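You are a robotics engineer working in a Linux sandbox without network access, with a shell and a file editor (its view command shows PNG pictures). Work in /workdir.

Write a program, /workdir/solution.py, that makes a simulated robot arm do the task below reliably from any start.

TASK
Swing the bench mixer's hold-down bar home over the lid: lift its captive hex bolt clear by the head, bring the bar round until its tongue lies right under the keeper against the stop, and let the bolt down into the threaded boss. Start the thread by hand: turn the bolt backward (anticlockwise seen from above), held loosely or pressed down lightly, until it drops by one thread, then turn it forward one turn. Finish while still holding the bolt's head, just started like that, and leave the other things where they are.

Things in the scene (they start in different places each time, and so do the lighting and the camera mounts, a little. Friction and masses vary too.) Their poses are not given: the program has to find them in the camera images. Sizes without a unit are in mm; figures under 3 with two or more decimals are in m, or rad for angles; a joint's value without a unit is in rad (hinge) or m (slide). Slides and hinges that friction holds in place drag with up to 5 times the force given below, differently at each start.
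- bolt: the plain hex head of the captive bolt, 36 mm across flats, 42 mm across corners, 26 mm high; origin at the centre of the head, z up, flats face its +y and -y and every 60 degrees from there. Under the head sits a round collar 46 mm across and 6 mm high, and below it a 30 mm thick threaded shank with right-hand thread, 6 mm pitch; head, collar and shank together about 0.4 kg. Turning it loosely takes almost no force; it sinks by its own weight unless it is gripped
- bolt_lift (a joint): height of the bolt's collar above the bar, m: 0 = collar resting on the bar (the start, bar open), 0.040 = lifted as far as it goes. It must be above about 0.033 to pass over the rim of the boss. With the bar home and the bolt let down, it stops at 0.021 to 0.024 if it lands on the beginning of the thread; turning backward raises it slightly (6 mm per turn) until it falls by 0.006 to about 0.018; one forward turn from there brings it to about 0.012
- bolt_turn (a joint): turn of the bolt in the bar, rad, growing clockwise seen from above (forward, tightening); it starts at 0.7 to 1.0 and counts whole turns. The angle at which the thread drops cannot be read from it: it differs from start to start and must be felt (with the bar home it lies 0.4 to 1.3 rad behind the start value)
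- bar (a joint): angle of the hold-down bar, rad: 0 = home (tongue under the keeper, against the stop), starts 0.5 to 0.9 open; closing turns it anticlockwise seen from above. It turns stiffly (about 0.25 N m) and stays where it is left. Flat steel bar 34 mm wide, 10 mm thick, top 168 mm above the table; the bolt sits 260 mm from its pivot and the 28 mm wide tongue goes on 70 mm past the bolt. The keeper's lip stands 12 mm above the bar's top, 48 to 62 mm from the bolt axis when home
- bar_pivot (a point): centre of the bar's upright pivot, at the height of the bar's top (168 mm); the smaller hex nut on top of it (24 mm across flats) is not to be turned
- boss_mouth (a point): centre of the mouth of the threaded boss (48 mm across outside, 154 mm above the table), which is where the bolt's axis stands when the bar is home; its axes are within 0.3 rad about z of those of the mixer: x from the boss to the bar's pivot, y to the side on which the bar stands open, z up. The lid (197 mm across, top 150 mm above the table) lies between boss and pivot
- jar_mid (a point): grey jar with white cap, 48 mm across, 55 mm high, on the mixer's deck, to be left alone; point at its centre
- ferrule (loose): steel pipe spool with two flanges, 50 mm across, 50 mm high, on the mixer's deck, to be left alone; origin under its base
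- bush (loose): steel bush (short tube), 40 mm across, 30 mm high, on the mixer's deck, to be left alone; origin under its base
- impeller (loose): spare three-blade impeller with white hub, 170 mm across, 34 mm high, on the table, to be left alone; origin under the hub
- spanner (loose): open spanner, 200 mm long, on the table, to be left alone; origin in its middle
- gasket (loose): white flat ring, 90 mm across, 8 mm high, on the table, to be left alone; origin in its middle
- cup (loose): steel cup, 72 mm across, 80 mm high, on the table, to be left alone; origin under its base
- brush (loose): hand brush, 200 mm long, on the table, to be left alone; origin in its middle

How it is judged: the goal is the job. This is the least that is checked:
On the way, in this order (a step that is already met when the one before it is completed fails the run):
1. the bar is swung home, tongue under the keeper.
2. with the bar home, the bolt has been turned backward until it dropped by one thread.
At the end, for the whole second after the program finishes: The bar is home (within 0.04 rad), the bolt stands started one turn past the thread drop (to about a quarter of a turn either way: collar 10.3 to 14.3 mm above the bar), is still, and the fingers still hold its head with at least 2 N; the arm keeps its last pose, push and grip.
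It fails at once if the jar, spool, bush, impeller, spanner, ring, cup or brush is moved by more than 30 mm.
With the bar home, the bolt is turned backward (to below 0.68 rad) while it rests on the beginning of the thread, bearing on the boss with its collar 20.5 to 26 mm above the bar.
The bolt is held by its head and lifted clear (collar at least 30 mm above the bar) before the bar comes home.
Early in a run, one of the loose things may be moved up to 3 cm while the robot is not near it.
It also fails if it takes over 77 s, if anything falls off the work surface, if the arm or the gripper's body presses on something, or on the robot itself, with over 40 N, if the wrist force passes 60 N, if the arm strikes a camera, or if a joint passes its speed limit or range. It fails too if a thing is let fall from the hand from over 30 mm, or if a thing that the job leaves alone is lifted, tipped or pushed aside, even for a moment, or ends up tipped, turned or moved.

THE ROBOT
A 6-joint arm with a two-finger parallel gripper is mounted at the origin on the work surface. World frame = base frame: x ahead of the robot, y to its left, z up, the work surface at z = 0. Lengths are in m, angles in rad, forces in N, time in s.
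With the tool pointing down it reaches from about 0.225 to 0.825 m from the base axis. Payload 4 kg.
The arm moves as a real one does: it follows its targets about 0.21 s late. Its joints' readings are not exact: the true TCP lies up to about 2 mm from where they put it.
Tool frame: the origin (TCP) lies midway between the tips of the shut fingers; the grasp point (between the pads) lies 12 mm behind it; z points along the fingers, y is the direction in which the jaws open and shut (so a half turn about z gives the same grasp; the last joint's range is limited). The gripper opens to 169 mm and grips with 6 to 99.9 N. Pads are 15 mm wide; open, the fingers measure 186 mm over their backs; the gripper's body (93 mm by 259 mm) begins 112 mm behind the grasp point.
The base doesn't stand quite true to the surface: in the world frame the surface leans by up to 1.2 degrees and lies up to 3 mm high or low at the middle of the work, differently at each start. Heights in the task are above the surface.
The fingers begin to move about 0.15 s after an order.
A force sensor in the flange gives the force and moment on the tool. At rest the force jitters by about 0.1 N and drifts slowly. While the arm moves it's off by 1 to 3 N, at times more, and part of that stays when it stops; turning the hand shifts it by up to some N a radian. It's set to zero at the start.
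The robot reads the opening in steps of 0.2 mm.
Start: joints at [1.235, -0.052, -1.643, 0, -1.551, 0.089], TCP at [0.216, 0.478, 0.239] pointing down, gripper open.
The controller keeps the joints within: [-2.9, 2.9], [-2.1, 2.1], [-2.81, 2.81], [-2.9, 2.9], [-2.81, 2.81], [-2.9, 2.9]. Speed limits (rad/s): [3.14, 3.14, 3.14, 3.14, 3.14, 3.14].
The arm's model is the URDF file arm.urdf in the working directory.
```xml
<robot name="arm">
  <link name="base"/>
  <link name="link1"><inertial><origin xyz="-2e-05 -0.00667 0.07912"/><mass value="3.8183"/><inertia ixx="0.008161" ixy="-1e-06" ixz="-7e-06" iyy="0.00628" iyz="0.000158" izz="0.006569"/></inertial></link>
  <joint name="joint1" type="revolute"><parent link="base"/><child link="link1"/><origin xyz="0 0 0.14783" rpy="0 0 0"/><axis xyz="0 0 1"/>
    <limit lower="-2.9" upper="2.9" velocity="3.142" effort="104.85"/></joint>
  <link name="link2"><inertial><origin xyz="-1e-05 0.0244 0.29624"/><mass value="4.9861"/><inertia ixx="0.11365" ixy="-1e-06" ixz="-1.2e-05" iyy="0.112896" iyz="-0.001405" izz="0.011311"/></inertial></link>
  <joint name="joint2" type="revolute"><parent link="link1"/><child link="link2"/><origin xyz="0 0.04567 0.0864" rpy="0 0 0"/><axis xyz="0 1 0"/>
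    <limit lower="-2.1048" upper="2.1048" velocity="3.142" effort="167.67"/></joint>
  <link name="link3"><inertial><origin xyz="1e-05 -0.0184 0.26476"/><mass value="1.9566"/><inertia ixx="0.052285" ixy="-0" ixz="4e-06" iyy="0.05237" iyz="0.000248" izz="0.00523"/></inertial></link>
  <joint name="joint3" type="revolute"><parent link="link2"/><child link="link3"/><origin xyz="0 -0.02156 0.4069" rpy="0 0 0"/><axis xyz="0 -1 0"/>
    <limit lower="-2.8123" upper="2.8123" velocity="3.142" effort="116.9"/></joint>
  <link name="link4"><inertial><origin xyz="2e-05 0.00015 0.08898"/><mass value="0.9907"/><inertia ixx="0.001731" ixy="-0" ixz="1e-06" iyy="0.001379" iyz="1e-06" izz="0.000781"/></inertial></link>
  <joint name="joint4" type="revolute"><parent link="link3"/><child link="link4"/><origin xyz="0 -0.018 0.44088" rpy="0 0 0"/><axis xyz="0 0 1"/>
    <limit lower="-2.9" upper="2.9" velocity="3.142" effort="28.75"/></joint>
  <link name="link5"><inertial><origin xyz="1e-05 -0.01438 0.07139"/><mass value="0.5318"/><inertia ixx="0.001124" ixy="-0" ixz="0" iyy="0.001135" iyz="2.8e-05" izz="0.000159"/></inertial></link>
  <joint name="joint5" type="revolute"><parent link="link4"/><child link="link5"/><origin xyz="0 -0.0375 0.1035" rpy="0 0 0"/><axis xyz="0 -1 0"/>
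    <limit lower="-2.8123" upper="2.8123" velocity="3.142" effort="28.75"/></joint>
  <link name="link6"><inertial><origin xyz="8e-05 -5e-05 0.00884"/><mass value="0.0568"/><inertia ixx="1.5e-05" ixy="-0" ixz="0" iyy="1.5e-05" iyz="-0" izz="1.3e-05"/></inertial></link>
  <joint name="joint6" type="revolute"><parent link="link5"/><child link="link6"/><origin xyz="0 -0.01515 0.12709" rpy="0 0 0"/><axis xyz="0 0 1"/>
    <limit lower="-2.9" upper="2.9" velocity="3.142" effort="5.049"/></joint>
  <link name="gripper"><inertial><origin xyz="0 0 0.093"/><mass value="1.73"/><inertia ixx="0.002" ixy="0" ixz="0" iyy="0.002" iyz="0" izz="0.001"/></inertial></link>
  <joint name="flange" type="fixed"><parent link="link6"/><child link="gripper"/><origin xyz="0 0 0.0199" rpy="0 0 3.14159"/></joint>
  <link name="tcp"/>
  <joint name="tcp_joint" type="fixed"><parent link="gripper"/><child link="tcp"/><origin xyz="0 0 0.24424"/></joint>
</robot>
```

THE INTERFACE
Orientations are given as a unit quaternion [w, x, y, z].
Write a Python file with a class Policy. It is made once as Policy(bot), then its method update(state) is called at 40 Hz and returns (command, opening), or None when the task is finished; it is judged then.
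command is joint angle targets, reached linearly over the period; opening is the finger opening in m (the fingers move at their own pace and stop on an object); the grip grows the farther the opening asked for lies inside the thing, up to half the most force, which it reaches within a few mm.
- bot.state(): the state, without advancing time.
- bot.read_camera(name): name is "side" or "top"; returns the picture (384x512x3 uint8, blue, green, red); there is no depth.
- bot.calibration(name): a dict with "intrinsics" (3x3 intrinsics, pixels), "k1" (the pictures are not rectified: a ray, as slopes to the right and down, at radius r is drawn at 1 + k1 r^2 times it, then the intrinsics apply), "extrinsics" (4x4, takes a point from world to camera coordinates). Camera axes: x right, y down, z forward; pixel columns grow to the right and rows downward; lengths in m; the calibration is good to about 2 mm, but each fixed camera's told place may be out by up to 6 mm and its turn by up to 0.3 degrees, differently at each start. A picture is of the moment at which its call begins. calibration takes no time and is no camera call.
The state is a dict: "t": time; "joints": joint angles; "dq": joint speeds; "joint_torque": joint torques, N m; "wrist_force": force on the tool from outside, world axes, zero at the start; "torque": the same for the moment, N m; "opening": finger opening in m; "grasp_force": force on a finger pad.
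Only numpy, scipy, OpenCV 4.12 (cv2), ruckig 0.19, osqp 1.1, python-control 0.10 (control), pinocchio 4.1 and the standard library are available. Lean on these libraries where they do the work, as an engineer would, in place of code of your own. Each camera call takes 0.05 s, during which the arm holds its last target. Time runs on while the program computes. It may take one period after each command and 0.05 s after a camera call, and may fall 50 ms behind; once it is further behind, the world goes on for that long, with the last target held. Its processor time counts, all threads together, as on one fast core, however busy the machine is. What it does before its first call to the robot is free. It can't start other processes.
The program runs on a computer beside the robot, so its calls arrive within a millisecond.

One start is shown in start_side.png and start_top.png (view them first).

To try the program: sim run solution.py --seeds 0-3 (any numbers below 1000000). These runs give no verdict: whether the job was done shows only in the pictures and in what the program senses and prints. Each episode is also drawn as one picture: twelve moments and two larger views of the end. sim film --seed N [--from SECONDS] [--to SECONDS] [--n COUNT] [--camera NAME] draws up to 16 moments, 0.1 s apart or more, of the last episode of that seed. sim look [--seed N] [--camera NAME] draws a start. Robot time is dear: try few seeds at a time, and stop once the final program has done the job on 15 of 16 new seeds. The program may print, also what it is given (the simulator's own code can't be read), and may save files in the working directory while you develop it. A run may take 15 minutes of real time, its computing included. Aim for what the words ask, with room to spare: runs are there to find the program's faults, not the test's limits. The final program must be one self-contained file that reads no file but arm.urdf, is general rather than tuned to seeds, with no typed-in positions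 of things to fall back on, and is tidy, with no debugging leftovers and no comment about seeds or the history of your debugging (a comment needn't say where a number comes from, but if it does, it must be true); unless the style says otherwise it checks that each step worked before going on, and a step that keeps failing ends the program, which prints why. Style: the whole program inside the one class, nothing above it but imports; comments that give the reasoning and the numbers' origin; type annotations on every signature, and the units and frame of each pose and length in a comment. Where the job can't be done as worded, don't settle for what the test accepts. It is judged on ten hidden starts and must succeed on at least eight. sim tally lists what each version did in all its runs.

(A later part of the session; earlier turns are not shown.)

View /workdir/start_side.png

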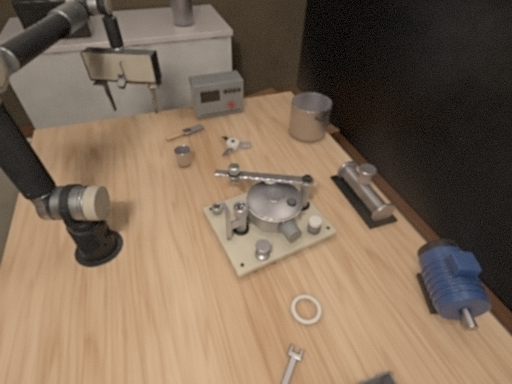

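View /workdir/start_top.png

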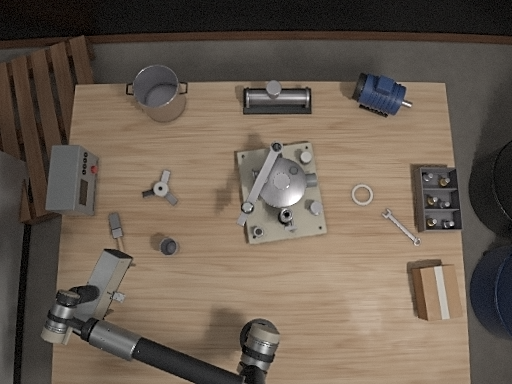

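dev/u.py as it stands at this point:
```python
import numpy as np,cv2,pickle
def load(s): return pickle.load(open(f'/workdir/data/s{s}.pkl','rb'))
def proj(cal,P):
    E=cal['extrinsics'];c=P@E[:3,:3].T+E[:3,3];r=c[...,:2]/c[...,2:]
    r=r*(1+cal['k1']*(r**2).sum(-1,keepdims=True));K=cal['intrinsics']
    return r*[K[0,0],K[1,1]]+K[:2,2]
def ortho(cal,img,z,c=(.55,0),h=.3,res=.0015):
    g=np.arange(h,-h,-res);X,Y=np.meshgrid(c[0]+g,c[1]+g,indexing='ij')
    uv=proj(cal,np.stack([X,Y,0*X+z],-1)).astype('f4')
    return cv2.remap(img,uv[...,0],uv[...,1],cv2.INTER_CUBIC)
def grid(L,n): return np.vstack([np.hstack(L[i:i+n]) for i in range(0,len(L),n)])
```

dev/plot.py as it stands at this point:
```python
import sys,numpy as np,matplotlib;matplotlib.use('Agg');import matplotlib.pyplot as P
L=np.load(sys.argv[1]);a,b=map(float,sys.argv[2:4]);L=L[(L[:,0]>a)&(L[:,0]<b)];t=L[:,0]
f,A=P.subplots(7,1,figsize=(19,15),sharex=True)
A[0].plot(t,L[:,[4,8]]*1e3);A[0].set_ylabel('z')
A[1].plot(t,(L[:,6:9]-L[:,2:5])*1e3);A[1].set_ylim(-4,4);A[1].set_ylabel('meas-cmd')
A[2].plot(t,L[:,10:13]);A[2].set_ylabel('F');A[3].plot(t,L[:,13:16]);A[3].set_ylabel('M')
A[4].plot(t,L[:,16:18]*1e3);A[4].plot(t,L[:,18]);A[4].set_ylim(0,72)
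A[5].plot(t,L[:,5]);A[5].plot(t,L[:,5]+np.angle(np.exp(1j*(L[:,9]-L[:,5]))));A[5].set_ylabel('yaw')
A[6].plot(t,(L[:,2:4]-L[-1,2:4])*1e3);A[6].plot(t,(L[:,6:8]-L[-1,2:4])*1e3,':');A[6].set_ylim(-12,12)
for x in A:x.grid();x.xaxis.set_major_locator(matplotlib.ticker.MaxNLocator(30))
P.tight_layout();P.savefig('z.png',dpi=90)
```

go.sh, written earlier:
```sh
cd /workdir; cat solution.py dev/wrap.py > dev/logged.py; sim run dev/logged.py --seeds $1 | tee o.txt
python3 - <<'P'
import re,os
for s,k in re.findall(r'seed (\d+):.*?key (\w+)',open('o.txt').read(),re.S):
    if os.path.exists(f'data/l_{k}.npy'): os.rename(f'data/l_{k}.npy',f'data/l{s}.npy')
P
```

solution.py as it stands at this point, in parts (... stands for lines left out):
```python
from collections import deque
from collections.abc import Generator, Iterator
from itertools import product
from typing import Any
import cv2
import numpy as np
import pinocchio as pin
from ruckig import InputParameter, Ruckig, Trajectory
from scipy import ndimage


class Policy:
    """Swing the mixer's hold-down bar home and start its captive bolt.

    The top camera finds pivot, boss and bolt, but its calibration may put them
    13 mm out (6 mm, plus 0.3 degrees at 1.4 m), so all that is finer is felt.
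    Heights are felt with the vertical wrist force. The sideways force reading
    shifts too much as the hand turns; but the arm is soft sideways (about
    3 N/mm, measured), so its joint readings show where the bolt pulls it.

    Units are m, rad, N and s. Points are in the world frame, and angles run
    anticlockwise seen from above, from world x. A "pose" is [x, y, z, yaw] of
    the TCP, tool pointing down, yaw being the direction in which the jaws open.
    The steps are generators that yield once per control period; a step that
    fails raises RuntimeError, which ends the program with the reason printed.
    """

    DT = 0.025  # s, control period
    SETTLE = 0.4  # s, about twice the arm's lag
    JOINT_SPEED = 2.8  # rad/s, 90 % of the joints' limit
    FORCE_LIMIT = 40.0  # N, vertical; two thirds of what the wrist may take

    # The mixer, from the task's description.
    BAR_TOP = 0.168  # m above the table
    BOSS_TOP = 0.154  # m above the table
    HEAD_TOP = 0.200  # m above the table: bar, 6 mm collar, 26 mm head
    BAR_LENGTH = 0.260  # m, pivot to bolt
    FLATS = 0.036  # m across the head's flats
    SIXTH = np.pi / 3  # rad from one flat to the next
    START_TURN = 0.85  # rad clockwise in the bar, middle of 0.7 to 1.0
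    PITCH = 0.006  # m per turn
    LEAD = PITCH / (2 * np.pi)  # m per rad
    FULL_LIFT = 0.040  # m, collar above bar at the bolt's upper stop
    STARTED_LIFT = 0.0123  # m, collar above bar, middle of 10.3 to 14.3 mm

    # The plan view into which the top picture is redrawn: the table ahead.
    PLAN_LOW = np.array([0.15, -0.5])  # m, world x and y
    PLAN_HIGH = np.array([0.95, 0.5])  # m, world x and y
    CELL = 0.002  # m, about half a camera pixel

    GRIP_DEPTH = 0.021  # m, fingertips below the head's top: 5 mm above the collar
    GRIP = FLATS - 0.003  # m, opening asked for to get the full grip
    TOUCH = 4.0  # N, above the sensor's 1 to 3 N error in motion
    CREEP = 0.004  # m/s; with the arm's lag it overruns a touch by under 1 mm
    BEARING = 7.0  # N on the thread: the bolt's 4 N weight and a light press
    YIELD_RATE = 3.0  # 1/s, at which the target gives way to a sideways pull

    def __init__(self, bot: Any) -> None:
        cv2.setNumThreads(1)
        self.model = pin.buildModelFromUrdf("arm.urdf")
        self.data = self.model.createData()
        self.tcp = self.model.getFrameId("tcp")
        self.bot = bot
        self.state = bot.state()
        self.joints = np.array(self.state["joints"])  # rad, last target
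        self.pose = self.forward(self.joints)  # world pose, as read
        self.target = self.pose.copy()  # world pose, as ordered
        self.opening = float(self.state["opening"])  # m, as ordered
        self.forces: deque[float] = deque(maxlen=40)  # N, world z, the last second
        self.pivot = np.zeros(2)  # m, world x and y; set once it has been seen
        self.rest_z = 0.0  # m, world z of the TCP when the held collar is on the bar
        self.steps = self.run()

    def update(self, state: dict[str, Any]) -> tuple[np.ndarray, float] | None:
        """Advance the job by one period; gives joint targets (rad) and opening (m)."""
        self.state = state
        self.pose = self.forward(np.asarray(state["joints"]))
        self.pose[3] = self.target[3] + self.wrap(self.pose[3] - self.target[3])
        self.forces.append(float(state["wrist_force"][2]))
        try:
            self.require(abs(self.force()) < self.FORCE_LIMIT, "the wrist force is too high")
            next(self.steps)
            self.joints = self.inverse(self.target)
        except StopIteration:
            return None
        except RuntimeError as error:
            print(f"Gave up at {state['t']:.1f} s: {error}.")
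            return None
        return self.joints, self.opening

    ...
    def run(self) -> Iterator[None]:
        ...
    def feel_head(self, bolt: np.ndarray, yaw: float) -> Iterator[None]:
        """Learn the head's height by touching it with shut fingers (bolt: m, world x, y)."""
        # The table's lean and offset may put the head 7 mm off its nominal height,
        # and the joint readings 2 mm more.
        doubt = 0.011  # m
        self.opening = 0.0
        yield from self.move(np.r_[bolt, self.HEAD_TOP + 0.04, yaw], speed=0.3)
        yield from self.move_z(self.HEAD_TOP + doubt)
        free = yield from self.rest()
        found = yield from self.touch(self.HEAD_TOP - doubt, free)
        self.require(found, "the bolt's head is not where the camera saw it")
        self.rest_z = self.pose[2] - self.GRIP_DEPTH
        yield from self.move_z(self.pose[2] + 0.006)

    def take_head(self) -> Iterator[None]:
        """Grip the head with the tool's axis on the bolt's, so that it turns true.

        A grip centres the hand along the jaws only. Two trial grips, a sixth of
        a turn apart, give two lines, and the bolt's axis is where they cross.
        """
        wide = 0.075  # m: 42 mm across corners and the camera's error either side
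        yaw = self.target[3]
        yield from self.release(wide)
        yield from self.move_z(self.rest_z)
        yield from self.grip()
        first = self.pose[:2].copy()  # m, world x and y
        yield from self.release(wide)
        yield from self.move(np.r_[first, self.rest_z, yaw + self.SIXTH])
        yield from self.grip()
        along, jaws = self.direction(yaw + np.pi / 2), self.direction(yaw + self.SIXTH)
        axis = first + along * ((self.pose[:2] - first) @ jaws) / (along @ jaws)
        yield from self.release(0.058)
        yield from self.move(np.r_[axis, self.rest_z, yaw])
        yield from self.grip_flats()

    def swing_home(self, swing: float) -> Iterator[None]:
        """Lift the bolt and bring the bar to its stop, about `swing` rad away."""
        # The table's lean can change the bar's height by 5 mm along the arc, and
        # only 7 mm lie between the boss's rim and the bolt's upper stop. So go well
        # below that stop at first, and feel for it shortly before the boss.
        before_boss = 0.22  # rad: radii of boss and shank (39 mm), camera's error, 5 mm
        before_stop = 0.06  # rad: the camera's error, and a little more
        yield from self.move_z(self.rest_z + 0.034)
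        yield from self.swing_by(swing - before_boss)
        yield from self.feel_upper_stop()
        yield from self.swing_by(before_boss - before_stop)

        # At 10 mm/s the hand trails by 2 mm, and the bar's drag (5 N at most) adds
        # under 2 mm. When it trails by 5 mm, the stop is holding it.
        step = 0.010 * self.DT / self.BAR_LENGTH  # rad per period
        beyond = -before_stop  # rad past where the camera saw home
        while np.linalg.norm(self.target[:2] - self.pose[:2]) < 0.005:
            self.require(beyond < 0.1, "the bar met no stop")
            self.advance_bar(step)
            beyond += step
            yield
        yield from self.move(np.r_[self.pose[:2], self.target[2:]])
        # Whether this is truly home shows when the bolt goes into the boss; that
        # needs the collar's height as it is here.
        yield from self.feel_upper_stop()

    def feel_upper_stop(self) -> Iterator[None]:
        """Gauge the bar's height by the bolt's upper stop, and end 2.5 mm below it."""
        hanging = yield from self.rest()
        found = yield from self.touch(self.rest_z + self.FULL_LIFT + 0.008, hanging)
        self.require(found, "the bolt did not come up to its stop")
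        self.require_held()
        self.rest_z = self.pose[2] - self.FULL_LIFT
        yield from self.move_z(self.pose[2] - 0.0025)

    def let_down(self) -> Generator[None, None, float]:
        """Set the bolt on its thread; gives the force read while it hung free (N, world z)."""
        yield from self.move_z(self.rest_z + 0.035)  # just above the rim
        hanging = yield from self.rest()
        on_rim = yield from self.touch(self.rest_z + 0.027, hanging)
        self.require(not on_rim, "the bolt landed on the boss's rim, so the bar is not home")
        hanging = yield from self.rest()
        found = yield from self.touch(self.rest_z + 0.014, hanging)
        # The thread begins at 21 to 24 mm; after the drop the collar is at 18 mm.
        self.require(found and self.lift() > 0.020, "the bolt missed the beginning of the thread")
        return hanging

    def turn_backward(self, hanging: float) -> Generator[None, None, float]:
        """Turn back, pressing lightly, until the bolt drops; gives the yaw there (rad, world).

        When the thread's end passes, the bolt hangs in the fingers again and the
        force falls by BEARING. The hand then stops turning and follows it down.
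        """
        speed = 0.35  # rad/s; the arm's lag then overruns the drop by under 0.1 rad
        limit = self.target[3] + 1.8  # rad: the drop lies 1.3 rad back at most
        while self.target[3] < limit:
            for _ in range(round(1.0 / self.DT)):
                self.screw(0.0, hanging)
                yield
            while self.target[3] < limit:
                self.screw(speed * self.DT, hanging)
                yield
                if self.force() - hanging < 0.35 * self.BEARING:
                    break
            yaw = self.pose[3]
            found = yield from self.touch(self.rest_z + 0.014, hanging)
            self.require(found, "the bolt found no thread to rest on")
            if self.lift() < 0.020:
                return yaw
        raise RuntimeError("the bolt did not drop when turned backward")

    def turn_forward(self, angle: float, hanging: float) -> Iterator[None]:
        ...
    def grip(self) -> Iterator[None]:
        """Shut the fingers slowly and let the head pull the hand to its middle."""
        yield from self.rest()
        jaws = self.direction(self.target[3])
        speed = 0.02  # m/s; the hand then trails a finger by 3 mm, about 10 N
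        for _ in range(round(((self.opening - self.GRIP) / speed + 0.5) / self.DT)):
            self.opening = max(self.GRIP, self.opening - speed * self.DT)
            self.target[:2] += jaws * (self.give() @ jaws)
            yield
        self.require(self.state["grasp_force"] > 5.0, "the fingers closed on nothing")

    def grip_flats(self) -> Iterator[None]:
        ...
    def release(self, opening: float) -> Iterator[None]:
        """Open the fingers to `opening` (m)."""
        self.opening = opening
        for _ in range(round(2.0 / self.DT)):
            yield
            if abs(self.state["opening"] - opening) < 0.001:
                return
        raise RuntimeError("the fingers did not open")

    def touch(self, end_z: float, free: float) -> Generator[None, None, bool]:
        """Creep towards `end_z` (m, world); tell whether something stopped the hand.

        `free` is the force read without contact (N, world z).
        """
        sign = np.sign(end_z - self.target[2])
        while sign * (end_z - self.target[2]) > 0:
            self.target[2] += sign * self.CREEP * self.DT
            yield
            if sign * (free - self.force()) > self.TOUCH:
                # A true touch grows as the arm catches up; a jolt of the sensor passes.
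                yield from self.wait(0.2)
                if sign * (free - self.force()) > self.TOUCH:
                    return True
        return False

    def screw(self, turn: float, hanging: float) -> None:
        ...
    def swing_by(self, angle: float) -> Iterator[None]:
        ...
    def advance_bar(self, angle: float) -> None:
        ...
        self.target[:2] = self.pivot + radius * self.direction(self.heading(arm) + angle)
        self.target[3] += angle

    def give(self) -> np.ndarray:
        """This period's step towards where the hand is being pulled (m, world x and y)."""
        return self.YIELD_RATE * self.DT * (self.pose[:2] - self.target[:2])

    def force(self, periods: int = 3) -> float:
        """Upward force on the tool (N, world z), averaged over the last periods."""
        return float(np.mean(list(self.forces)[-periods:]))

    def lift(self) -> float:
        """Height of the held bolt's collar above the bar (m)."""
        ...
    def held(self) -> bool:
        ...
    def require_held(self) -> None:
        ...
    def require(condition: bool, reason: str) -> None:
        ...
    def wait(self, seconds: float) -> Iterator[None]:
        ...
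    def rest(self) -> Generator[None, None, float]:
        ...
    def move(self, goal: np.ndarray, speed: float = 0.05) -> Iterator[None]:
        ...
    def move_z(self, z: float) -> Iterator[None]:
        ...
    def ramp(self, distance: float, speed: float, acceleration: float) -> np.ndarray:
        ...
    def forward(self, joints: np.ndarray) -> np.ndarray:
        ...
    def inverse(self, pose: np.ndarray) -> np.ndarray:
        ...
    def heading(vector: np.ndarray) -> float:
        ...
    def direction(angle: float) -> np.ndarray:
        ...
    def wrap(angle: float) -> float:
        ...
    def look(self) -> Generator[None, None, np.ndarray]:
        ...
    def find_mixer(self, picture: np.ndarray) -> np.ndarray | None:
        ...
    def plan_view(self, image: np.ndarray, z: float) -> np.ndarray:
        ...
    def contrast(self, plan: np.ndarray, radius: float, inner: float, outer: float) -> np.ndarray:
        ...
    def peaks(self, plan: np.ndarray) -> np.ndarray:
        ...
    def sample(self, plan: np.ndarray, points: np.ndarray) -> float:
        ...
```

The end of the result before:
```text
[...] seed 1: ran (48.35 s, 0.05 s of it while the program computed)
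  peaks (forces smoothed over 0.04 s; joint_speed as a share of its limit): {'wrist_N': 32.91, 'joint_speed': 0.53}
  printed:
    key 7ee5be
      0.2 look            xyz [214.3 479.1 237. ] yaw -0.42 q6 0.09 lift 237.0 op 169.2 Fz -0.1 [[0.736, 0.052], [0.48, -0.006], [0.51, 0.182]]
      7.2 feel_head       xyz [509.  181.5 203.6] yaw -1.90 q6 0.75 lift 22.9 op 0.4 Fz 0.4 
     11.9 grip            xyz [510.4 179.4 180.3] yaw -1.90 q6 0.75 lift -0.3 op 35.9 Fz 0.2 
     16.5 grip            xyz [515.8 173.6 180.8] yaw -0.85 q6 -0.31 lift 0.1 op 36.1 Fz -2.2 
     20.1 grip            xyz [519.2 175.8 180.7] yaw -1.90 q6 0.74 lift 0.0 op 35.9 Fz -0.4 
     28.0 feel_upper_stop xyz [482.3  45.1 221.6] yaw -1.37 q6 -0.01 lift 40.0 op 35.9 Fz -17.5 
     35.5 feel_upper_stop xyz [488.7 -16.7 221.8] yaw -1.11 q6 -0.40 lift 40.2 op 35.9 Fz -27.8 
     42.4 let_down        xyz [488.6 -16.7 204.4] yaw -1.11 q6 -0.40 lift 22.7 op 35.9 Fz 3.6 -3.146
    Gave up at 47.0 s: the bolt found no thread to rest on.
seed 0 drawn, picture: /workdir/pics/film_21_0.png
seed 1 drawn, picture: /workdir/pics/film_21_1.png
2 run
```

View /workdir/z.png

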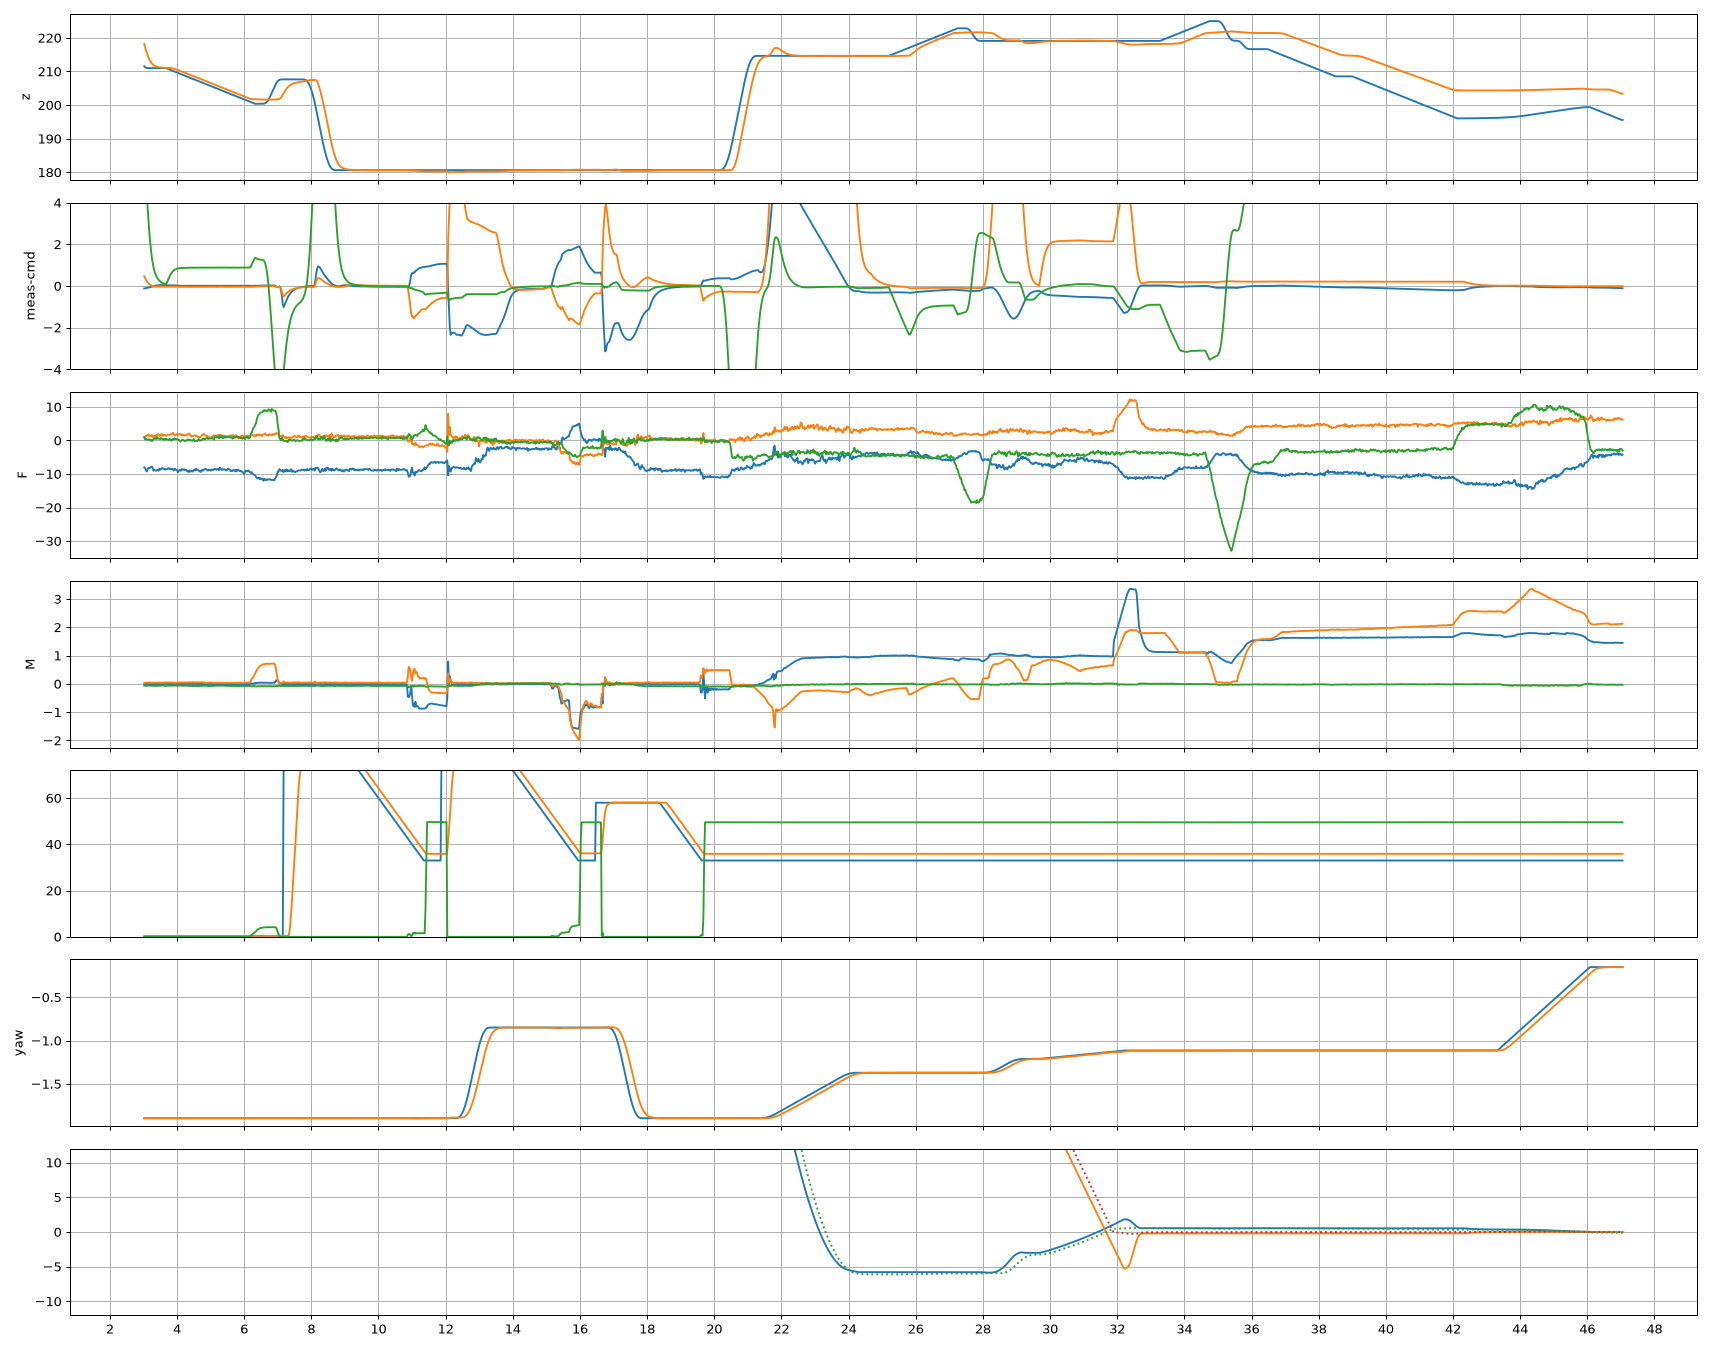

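```bash
cd /workdir; cat > dev/pj.py <<'E'
import sys;sys.path[:0]=['.','dev']
from u import *;from solution import Policy
import matplotlib;matplotlib.use('Agg');import matplotlib.pyplot as P
S=sys.argv[3:];f,A=P.subplots(4*len(S),1,figsize=(19,8*len(S)),sharex=True)
for i,s in enumerate(S):
    L=np.load(f'data/l{s}.npy');d=load(0)
    class B: state=lambda _:d['state']
    p=Policy(B());Q=[]
    for l in L: p.joints=p.inverse(l[2:6]);Q.append(p.joints)
    Q=np.array(Q);t=L[8:,0];a=A[4*i:]
    a[0].plot(t,(L[8:,19:24]-Q[:-8,:5])*1e3);a[0].legend('12345');a[0].set_ylim(-16,16)
    a[1].plot(t,(L[8:,6:9]-L[:-8,2:5])*1e3);a[1].set_ylim(-6,8);a[2].plot(t,L[8:,12]);a[3].plot(t,L[8:,13:16])
for x in A:x.grid();x.xaxis.set_major_locator(matplotlib.ticker.MaxNLocator(30));x.set_xlim(*map(float,sys.argv[1:3]))
P.tight_layout();P.savefig('z.png',dpi=85)
E
python3 dev/pj.py 4 48 0 1
```

View /workdir/z.png

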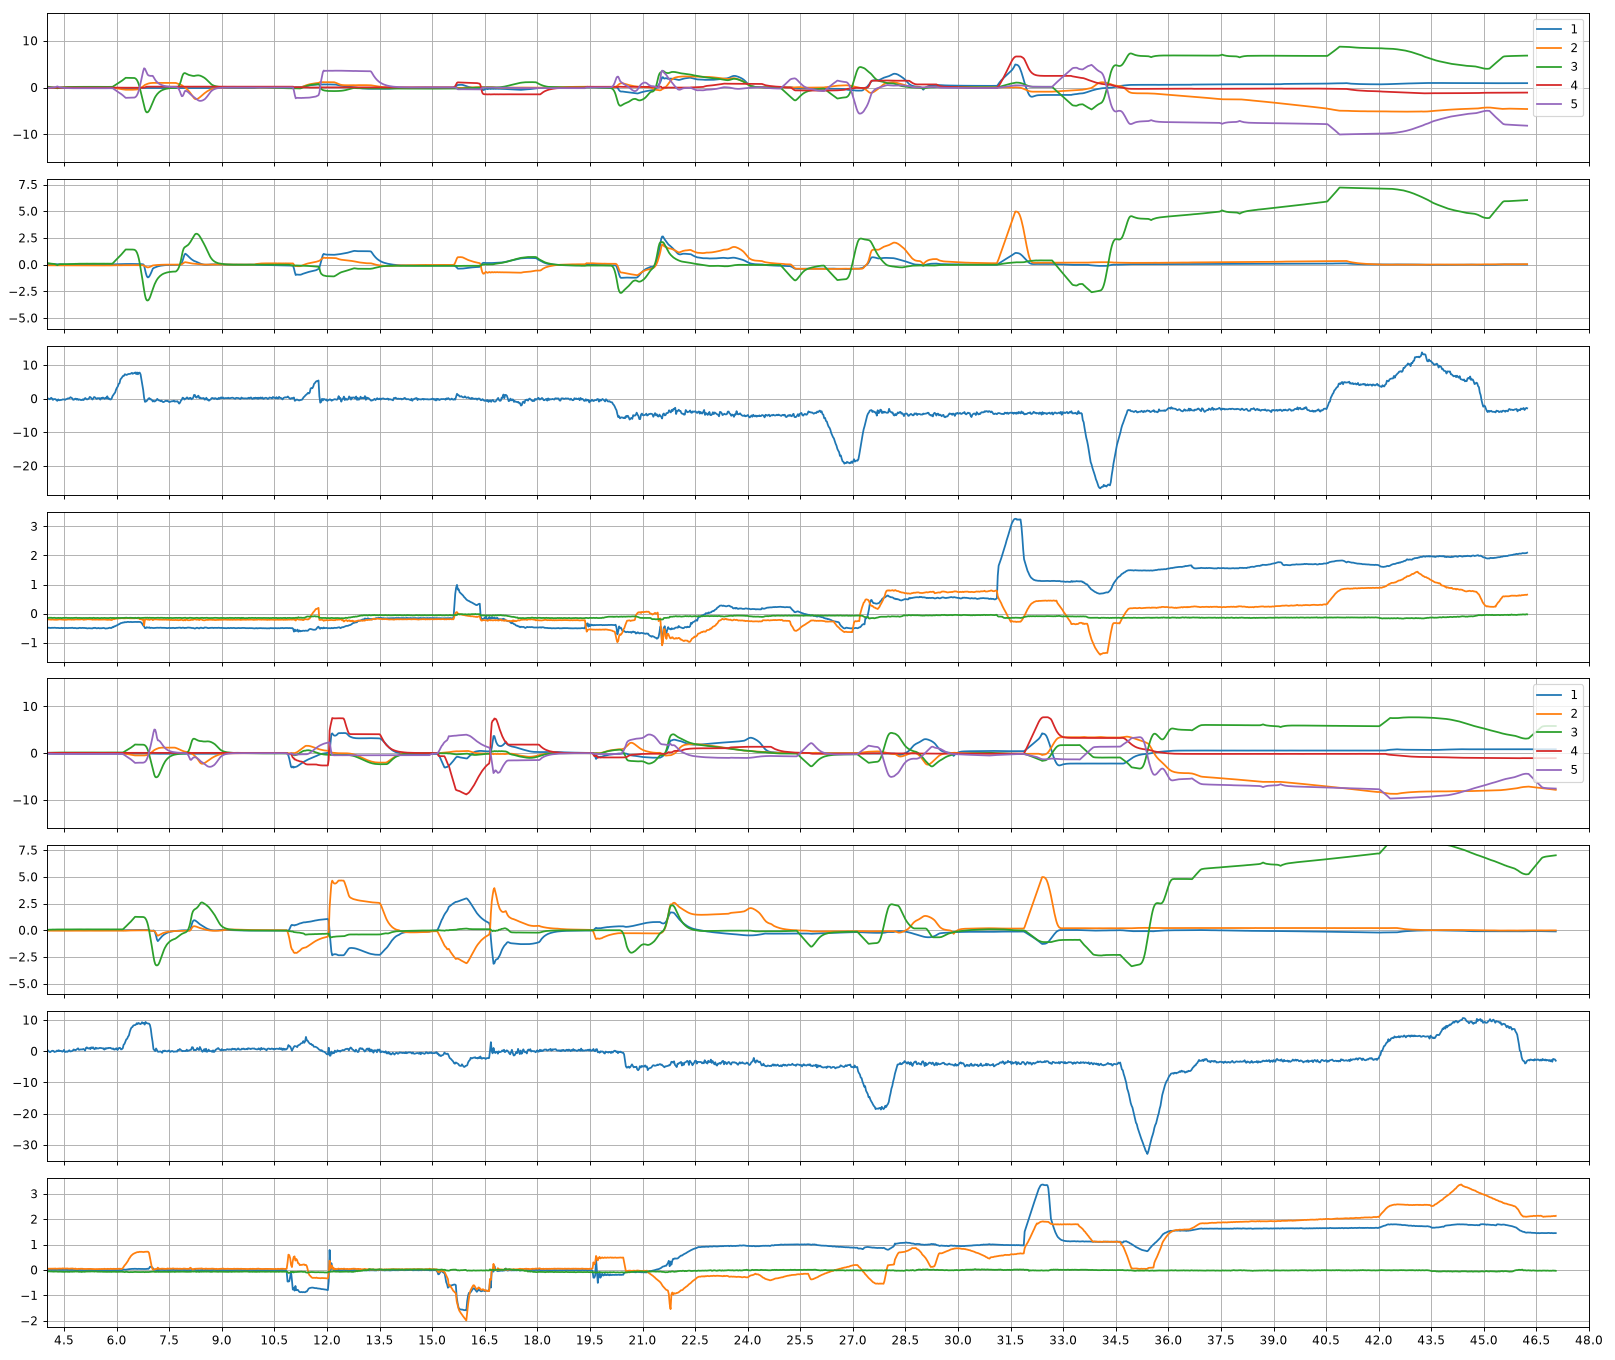

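```bash
cd /workdir; cat > dev/ed1.py <<'E'
s=open('solution.py').read()
def rep(a,b):
    global s
    assert s.count(a)==1,a
    s=s.replace(a,b)
def between(a,b,new):
    global s
    i=s.index(a);j=s.index(b,i);s=s[:i]+new+s[j:]
between("    Heights are felt with","\n    Units are",'''    Heights are felt with the vertical wrist force. The sideways force reading
    shifts too much as the hand turns, so sideways loads are taken from the wrist
    moment. Under load the arm stays several mm off its target; where the bolt is
    is therefore always taken from the joint readings, never from the target.
''')
rep("    YIELD_RATE = 3.0  # 1/s, at which the target gives way to a sideways pull\n",
'''    PRELOAD = 2.0  # N, with which the bar is kept against its stop
    LEVER = 0.232  # m, flange to grasp point
    YIELD_RATE = 3.0  # 1/s, at which the target follows a hand that is pulled aside
''')
rep("    FORCE_LIMIT = 40.0  # N, vertical; two thirds of what the wrist may take","    FORCE_LIMIT = 45.0  # N, three quarters of what the wrist may take")
rep("        self.pivot = np.zeros(2)",'''        self.tares: list[tuple[float, complex]] = []  # yaw (rad), idle moment (N m, world x + iy)
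        self.bias = np.zeros(2, complex)  # N m: parts fixed in the world and in the hand
        self.tare()
        self.pivot = np.zeros(2)''')
rep('''            self.require(abs(self.force()) < self.FORCE_LIMIT, "the wrist force is too high")
''','''            load = np.linalg.norm([*self.pull(), self.force()])  # N
            self.require(load < self.FORCE_LIMIT, "the wrist force is too high")
''')
between("        yield from self.move_z(self.rest_z + 0.034)","    def turn_backward",'''        self.rest_z = self.pose[2]
        yield from self.move_z(self.rest_z + 0.034)
        yield from self.wait(self.SETTLE)
        yield from self.swing_by(swing - before_boss, 0.034)

        hanging = yield from self.rest()
        found = yield from self.touch(self.rest_z + self.FULL_LIFT + 0.008, hanging)
        self.require(found, "the bolt did not come up to its stop")
        self.require_held()
        # The bar will go on rising or falling to the boss as it has done so far.
        self.rest_z += (self.lift() - self.FULL_LIFT) * swing / (swing - before_boss)
        yield from self.move_z(self.rest_z + self.CLEAR_LIFT)
        yield from self.wait(self.SETTLE)
        yield from self.swing_by(before_boss - before_stop, self.CLEAR_LIFT)

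        # Go on at 12 mm/s until the bar resists with twice its greatest drag (5 N).
        # That this is truly home shows when the bolt goes into the boss.
        step = 0.012 * self.DT / self.BAR_LENGTH  # rad per period
        beyond = -before_stop  # rad past where the camera saw home
        while -self.pull() @ self.homeward() < 10.0:
            self.require(beyond < 0.12, "the bar met no stop")
            self.advance_bar(step, self.CLEAR_LIFT)
            beyond += step
            yield
        yield from self.move(np.r_[self.pose[:2], self.target[2:]])
        self.at_stop = True

    def let_down(self) -> Generator[None, None, float]:
        """Set the bolt on its thread; gives the force read while it hung free (N, world z)."""
        # The rim would stop the collar at 33 mm, the thread's beginning at 21 to
        # 24 mm; past the drop it would sink to 18 mm.
        hanging = yield from self.rest()
        on_rim = yield from self.touch(self.rest_z + 0.028, hanging, haste=2.0)
        self.require(not on_rim, "the bolt landed on the boss's rim, so the bar is not home")
        hanging = yield from self.rest()
        found = yield from self.touch(self.rest_z + 0.015, hanging)
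        self.require(found and self.lift() > 0.020, "the bolt missed the beginning of the thread")
        return hanging

''')
rep("    STARTED_LIFT =","    CLEAR_LIFT = 0.037  # m, collar above bar, between that stop and the rim's 0.033\n    STARTED_LIFT =")
rep("        self.steps = self.run()","        self.at_stop = False  # whether the bar is being held against its stop\n        self.steps = self.run()")
rep("            next(self.steps)\n","            next(self.steps)\n            if self.at_stop and self.held():\n                self.ease()\n")
rep("self.rest_z + 0.014","self.rest_z + 0.015")
rep("speed = 0.35  # rad/s","speed = 0.3  # rad/s")
rep("self.target[:2] += jaws * (self.give() @ jaws)","aside = (self.pose[:2] - self.target[:2]) @ jaws  # m\n            self.target[:2] += self.YIELD_RATE * self.DT * aside * jaws")
rep('''        """Open the fingers to `opening` (m)."""
''','''        """Open the fingers to `opening` (m), slowly at first: letting go at once jolts the arm."""
        for _ in range(round(1.0 / self.DT)):
            if self.state["grasp_force"] < 5.0:
                break
            self.opening += 0.015 * self.DT
            yield
''')
between("    def touch(","    def force(",'''    def touch(self, end_z: float, free: float, haste: float = 1.0) -> Generator[None, None, bool]:
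        """Creep towards `end_z` (m, world); tell whether something stopped the hand.

        `free` is the force read without contact (N, world z). `haste` multiplies
        the speed and the force that counts as a touch.
        """
        sign = np.sign(end_z - self.pose[2])
        while sign * (end_z - self.pose[2]) > 0:
            self.require(abs(self.target[2] - self.pose[2]) < 0.02, "the arm does not follow")
            self.target[2] += sign * haste * self.CREEP * self.DT
            yield
            if sign * (free - self.force()) > haste * self.TOUCH:
                # A true touch grows as the arm catches up; a jolt of the sensor passes.
                yield from self.wait(0.2)
                if sign * (free - self.force()) > haste * self.TOUCH:
                    return True
        return False

    def screw(self, turn: float, hanging: float) -> None:
        """Turn the target by `turn` rad (backward is positive), riding on the thread.

        The height follows the pitch, trimmed to keep BEARING on the thread.
        """
        excess = self.force() - hanging - self.BEARING  # N
        self.target[2] += turn * self.LEAD + self.MOBILITY * excess * self.DT
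        self.target[3] += turn

    def ease(self) -> None:
        """Give way to the bolt's sideways pull, all but the push of the bar on its stop."""
        self.target[:2] += self.MOBILITY * self.DT * (self.pull() + self.PRELOAD * self.homeward())

    def swing_by(self, angle: float, lift: float) -> Iterator[None]:
        """Close the bar by `angle` rad, with the collar `lift` m above it."""
        for step in self.ramp(angle, 0.22, 0.5):
            self.advance_bar(step, lift)
            # 20 N is four times the bar's greatest drag.
            self.require(-self.pull() @ self.homeward() < 20.0, "the bar is blocked on its way")
            yield

    def advance_bar(self, angle: float, lift: float) -> None:
        """Move the target `angle` rad round the pivot, keeping the collar `lift` m above the bar.

        The bar dictates the radius. The hand turns with it, so the bolt does not turn in it.
        """
        arm = self.target[:2] - self.pivot  # m, world axes
        radius = np.linalg.norm(arm)
        radius += self.YIELD_RATE * self.DT * (np.linalg.norm(self.pose[:2] - self.pivot) - radius)
        self.target[:2] = self.pivot + radius * self.direction(self.heading(arm) + angle)
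        self.target[2] += 1.5 * self.DT * (lift - self.lift())  # 1.5 /s is slow for the arm's lag
        self.target[3] += angle

    def homeward(self) -> np.ndarray:
        """Unit vector (world x and y) along which the bolt moves as the bar closes."""
        return self.direction(self.heading(self.pose[:2] - self.pivot) + np.pi / 2)

    # ---------------------------------------------------------------- sensing

    def tare(self) -> None:
        """Note the wrist moment of the free hand, and refit how it depends on the yaw."""
        self.tares.append((self.pose[3], complex(*self.state["torque"][:2])))
        yaws, moments = map(np.array, zip(*self.tares))
        basis = np.c_[np.ones(len(yaws)), np.exp(1j * yaws)]
        self.bias = np.linalg.lstsq(basis, moments, rcond=None)[0]

    def pull(self) -> np.ndarray:
        """Sideways force on the fingers (N, world x and y), from the wrist moment."""
        moment = complex(*self.state["torque"][:2]) - self.bias @ [1, np.exp(1j * self.pose[3])]
        return np.array([-moment.imag, moment.real]) / self.LEVER

''')
rep("    LEVER =","    MOBILITY = 0.0005  # m/s of giving way per N: stable with 6 N/mm (measured) and the lag\n    LEVER =")
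rep("        yield from self.rest()\n        jaws =","        yield from self.rest()\n        self.tare()\n        jaws =")
open('solution.py','w').write(s)
E
python3 dev/ed1.py; sed -i 's/feel_upper_stop/swing_home touch/' dev/wrap.py; bash dev/go.sh 0-1; python3 dev/plot.py data/l1.npy 3 77
```

View /workdir/z.png

```text
seed 0: stopped at 6.28 s: the program stopped with an error, or used up its computing time (6.28 s, 0.06 s of it while the program computed)
  peaks (forces smoothed over 0.04 s; joint_speed as a share of its limit): {'wrist_N': 7.41, 'joint_speed': 0.19}
  printed:
    Traceback (most recent call last):
      File "/workdir/dev/logged.py", line 543, in update
        r=super().update(st)
      File "/workdir/dev/logged.py", line 93, in update
        next(self.steps)
        ~~~~^^^^^^^^^^^^
      File "/workdir/dev/logged.py", line 113, in run
        yield from self.feel_head(bolt, yaw)
      File "/workdir/dev/logged.py", line 551, in g
        r=yield from f(s,*a,**k)
          ^^^^^^^^^^^^^^^^^^^^^^
      File "/workdir/dev/logged.py", line 140, in feel_head
        found = yield from self.touch(self.HEAD_TOP - doubt, free)
                ^^^^^^^^^^^^^^^^^^^^^^^^^^^^^^^^^^^^^^^^^^^^^^^^^^
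      File "/workdir/dev/logged.py", line 552, in g
        print(f"{s.state['t']:5.1f} {n:15s} xyz {np.round(s.pose[:3]*1e3,1)} yaw {s.pose[3]:.2f} q6 {s.joints[5]:.2f} lift {s.lift()*1e3:.1f} op {s.state['opening']*1e3:.1f} Fz {s.force():.1f}", '' if r is None else np.round(r,3).tolist())
                                                                                                                                                                                                                        ~~~~~~~~^^^^^
    numpy._core._exceptions._UFuncOutputCastingError: Cannot cast ufunc 'multiply' output from dtype('float64') to dtype('bool') with casting rule 'same_kind'
    key f35ce3
      0.2 look            xyz [214.3 478.9 237.2] yaw -0.42 q6 0.09 lift 237.2 op 169.2 Fz -0.1 [[0.75, -0.13], [0.496, -0.064], [0.6, 0.084]]
seed 1: stopped at 6.55 s: the program stopped with an error, or used up its computing time (6.55 s, 0.05 s of it while the program computed)
  peaks (forces smoothed over 0.04 s; joint_speed as a share of its limit): {'wrist_N': 8.08, 'joint_speed': 0.19}
  printed:
    Traceback (most recent call last):
      File "/workdir/dev/logged.py", line 543, in update
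        r=super().update(st)
      File "/workdir/dev/logged.py", line 93, in update
        next(self.steps)
        ~~~~^^^^^^^^^^^^
      File "/workdir/dev/logged.py", line 113, in run
        yield from self.feel_head(bolt, yaw)
      File "/workdir/dev/logged.py", line 551, in g
        r=yield from f(s,*a,**k)
          ^^^^^^^^^^^^^^^^^^^^^^
      File "/workdir/dev/logged.py", line 140, in feel_head
        found = yield from self.touch(self.HEAD_TOP - doubt, free)
                ^^^^^^^^^^^^^^^^^^^^^^^^^^^^^^^^^^^^^^^^^^^^^^^^^^
      File "/workdir/dev/logged.py", line 552, in g
        print(f"{s.state['t']:5.1f} {n:15s} xyz {np.round(s.pose[:3]*1e3,1)} yaw {s.pose[3]:.2f} q6 {s.joints[5]:.2f} lift {s.lift()*1e3:.1f} op {s.state['opening']*1e3:.1f} Fz {s.force():.1f}", '' if r is None else np.round(r,3).tolist())
                                                                                                                                                                                                                        ~~~~~~~~^^^^^
    numpy._core._exceptions._UFuncOutputCastingError: Cannot cast ufunc 'multiply' output from dtype('float64') to dtype('bool') with casting rule 'same_kind'
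    key 7ee5be
      0.2 look            xyz [214.3 479.1 237. ] yaw -0.42 q6 0.09 lift 237.0 op 169.2 Fz -0.1 [[0.736, 0.052], [0.48, -0.006], [0.51, 0.182]]
seed 0 drawn, picture: /workdir/pics/film_23_0.png
seed 1 drawn, picture: /workdir/pics/film_23_1.png
2 run
```

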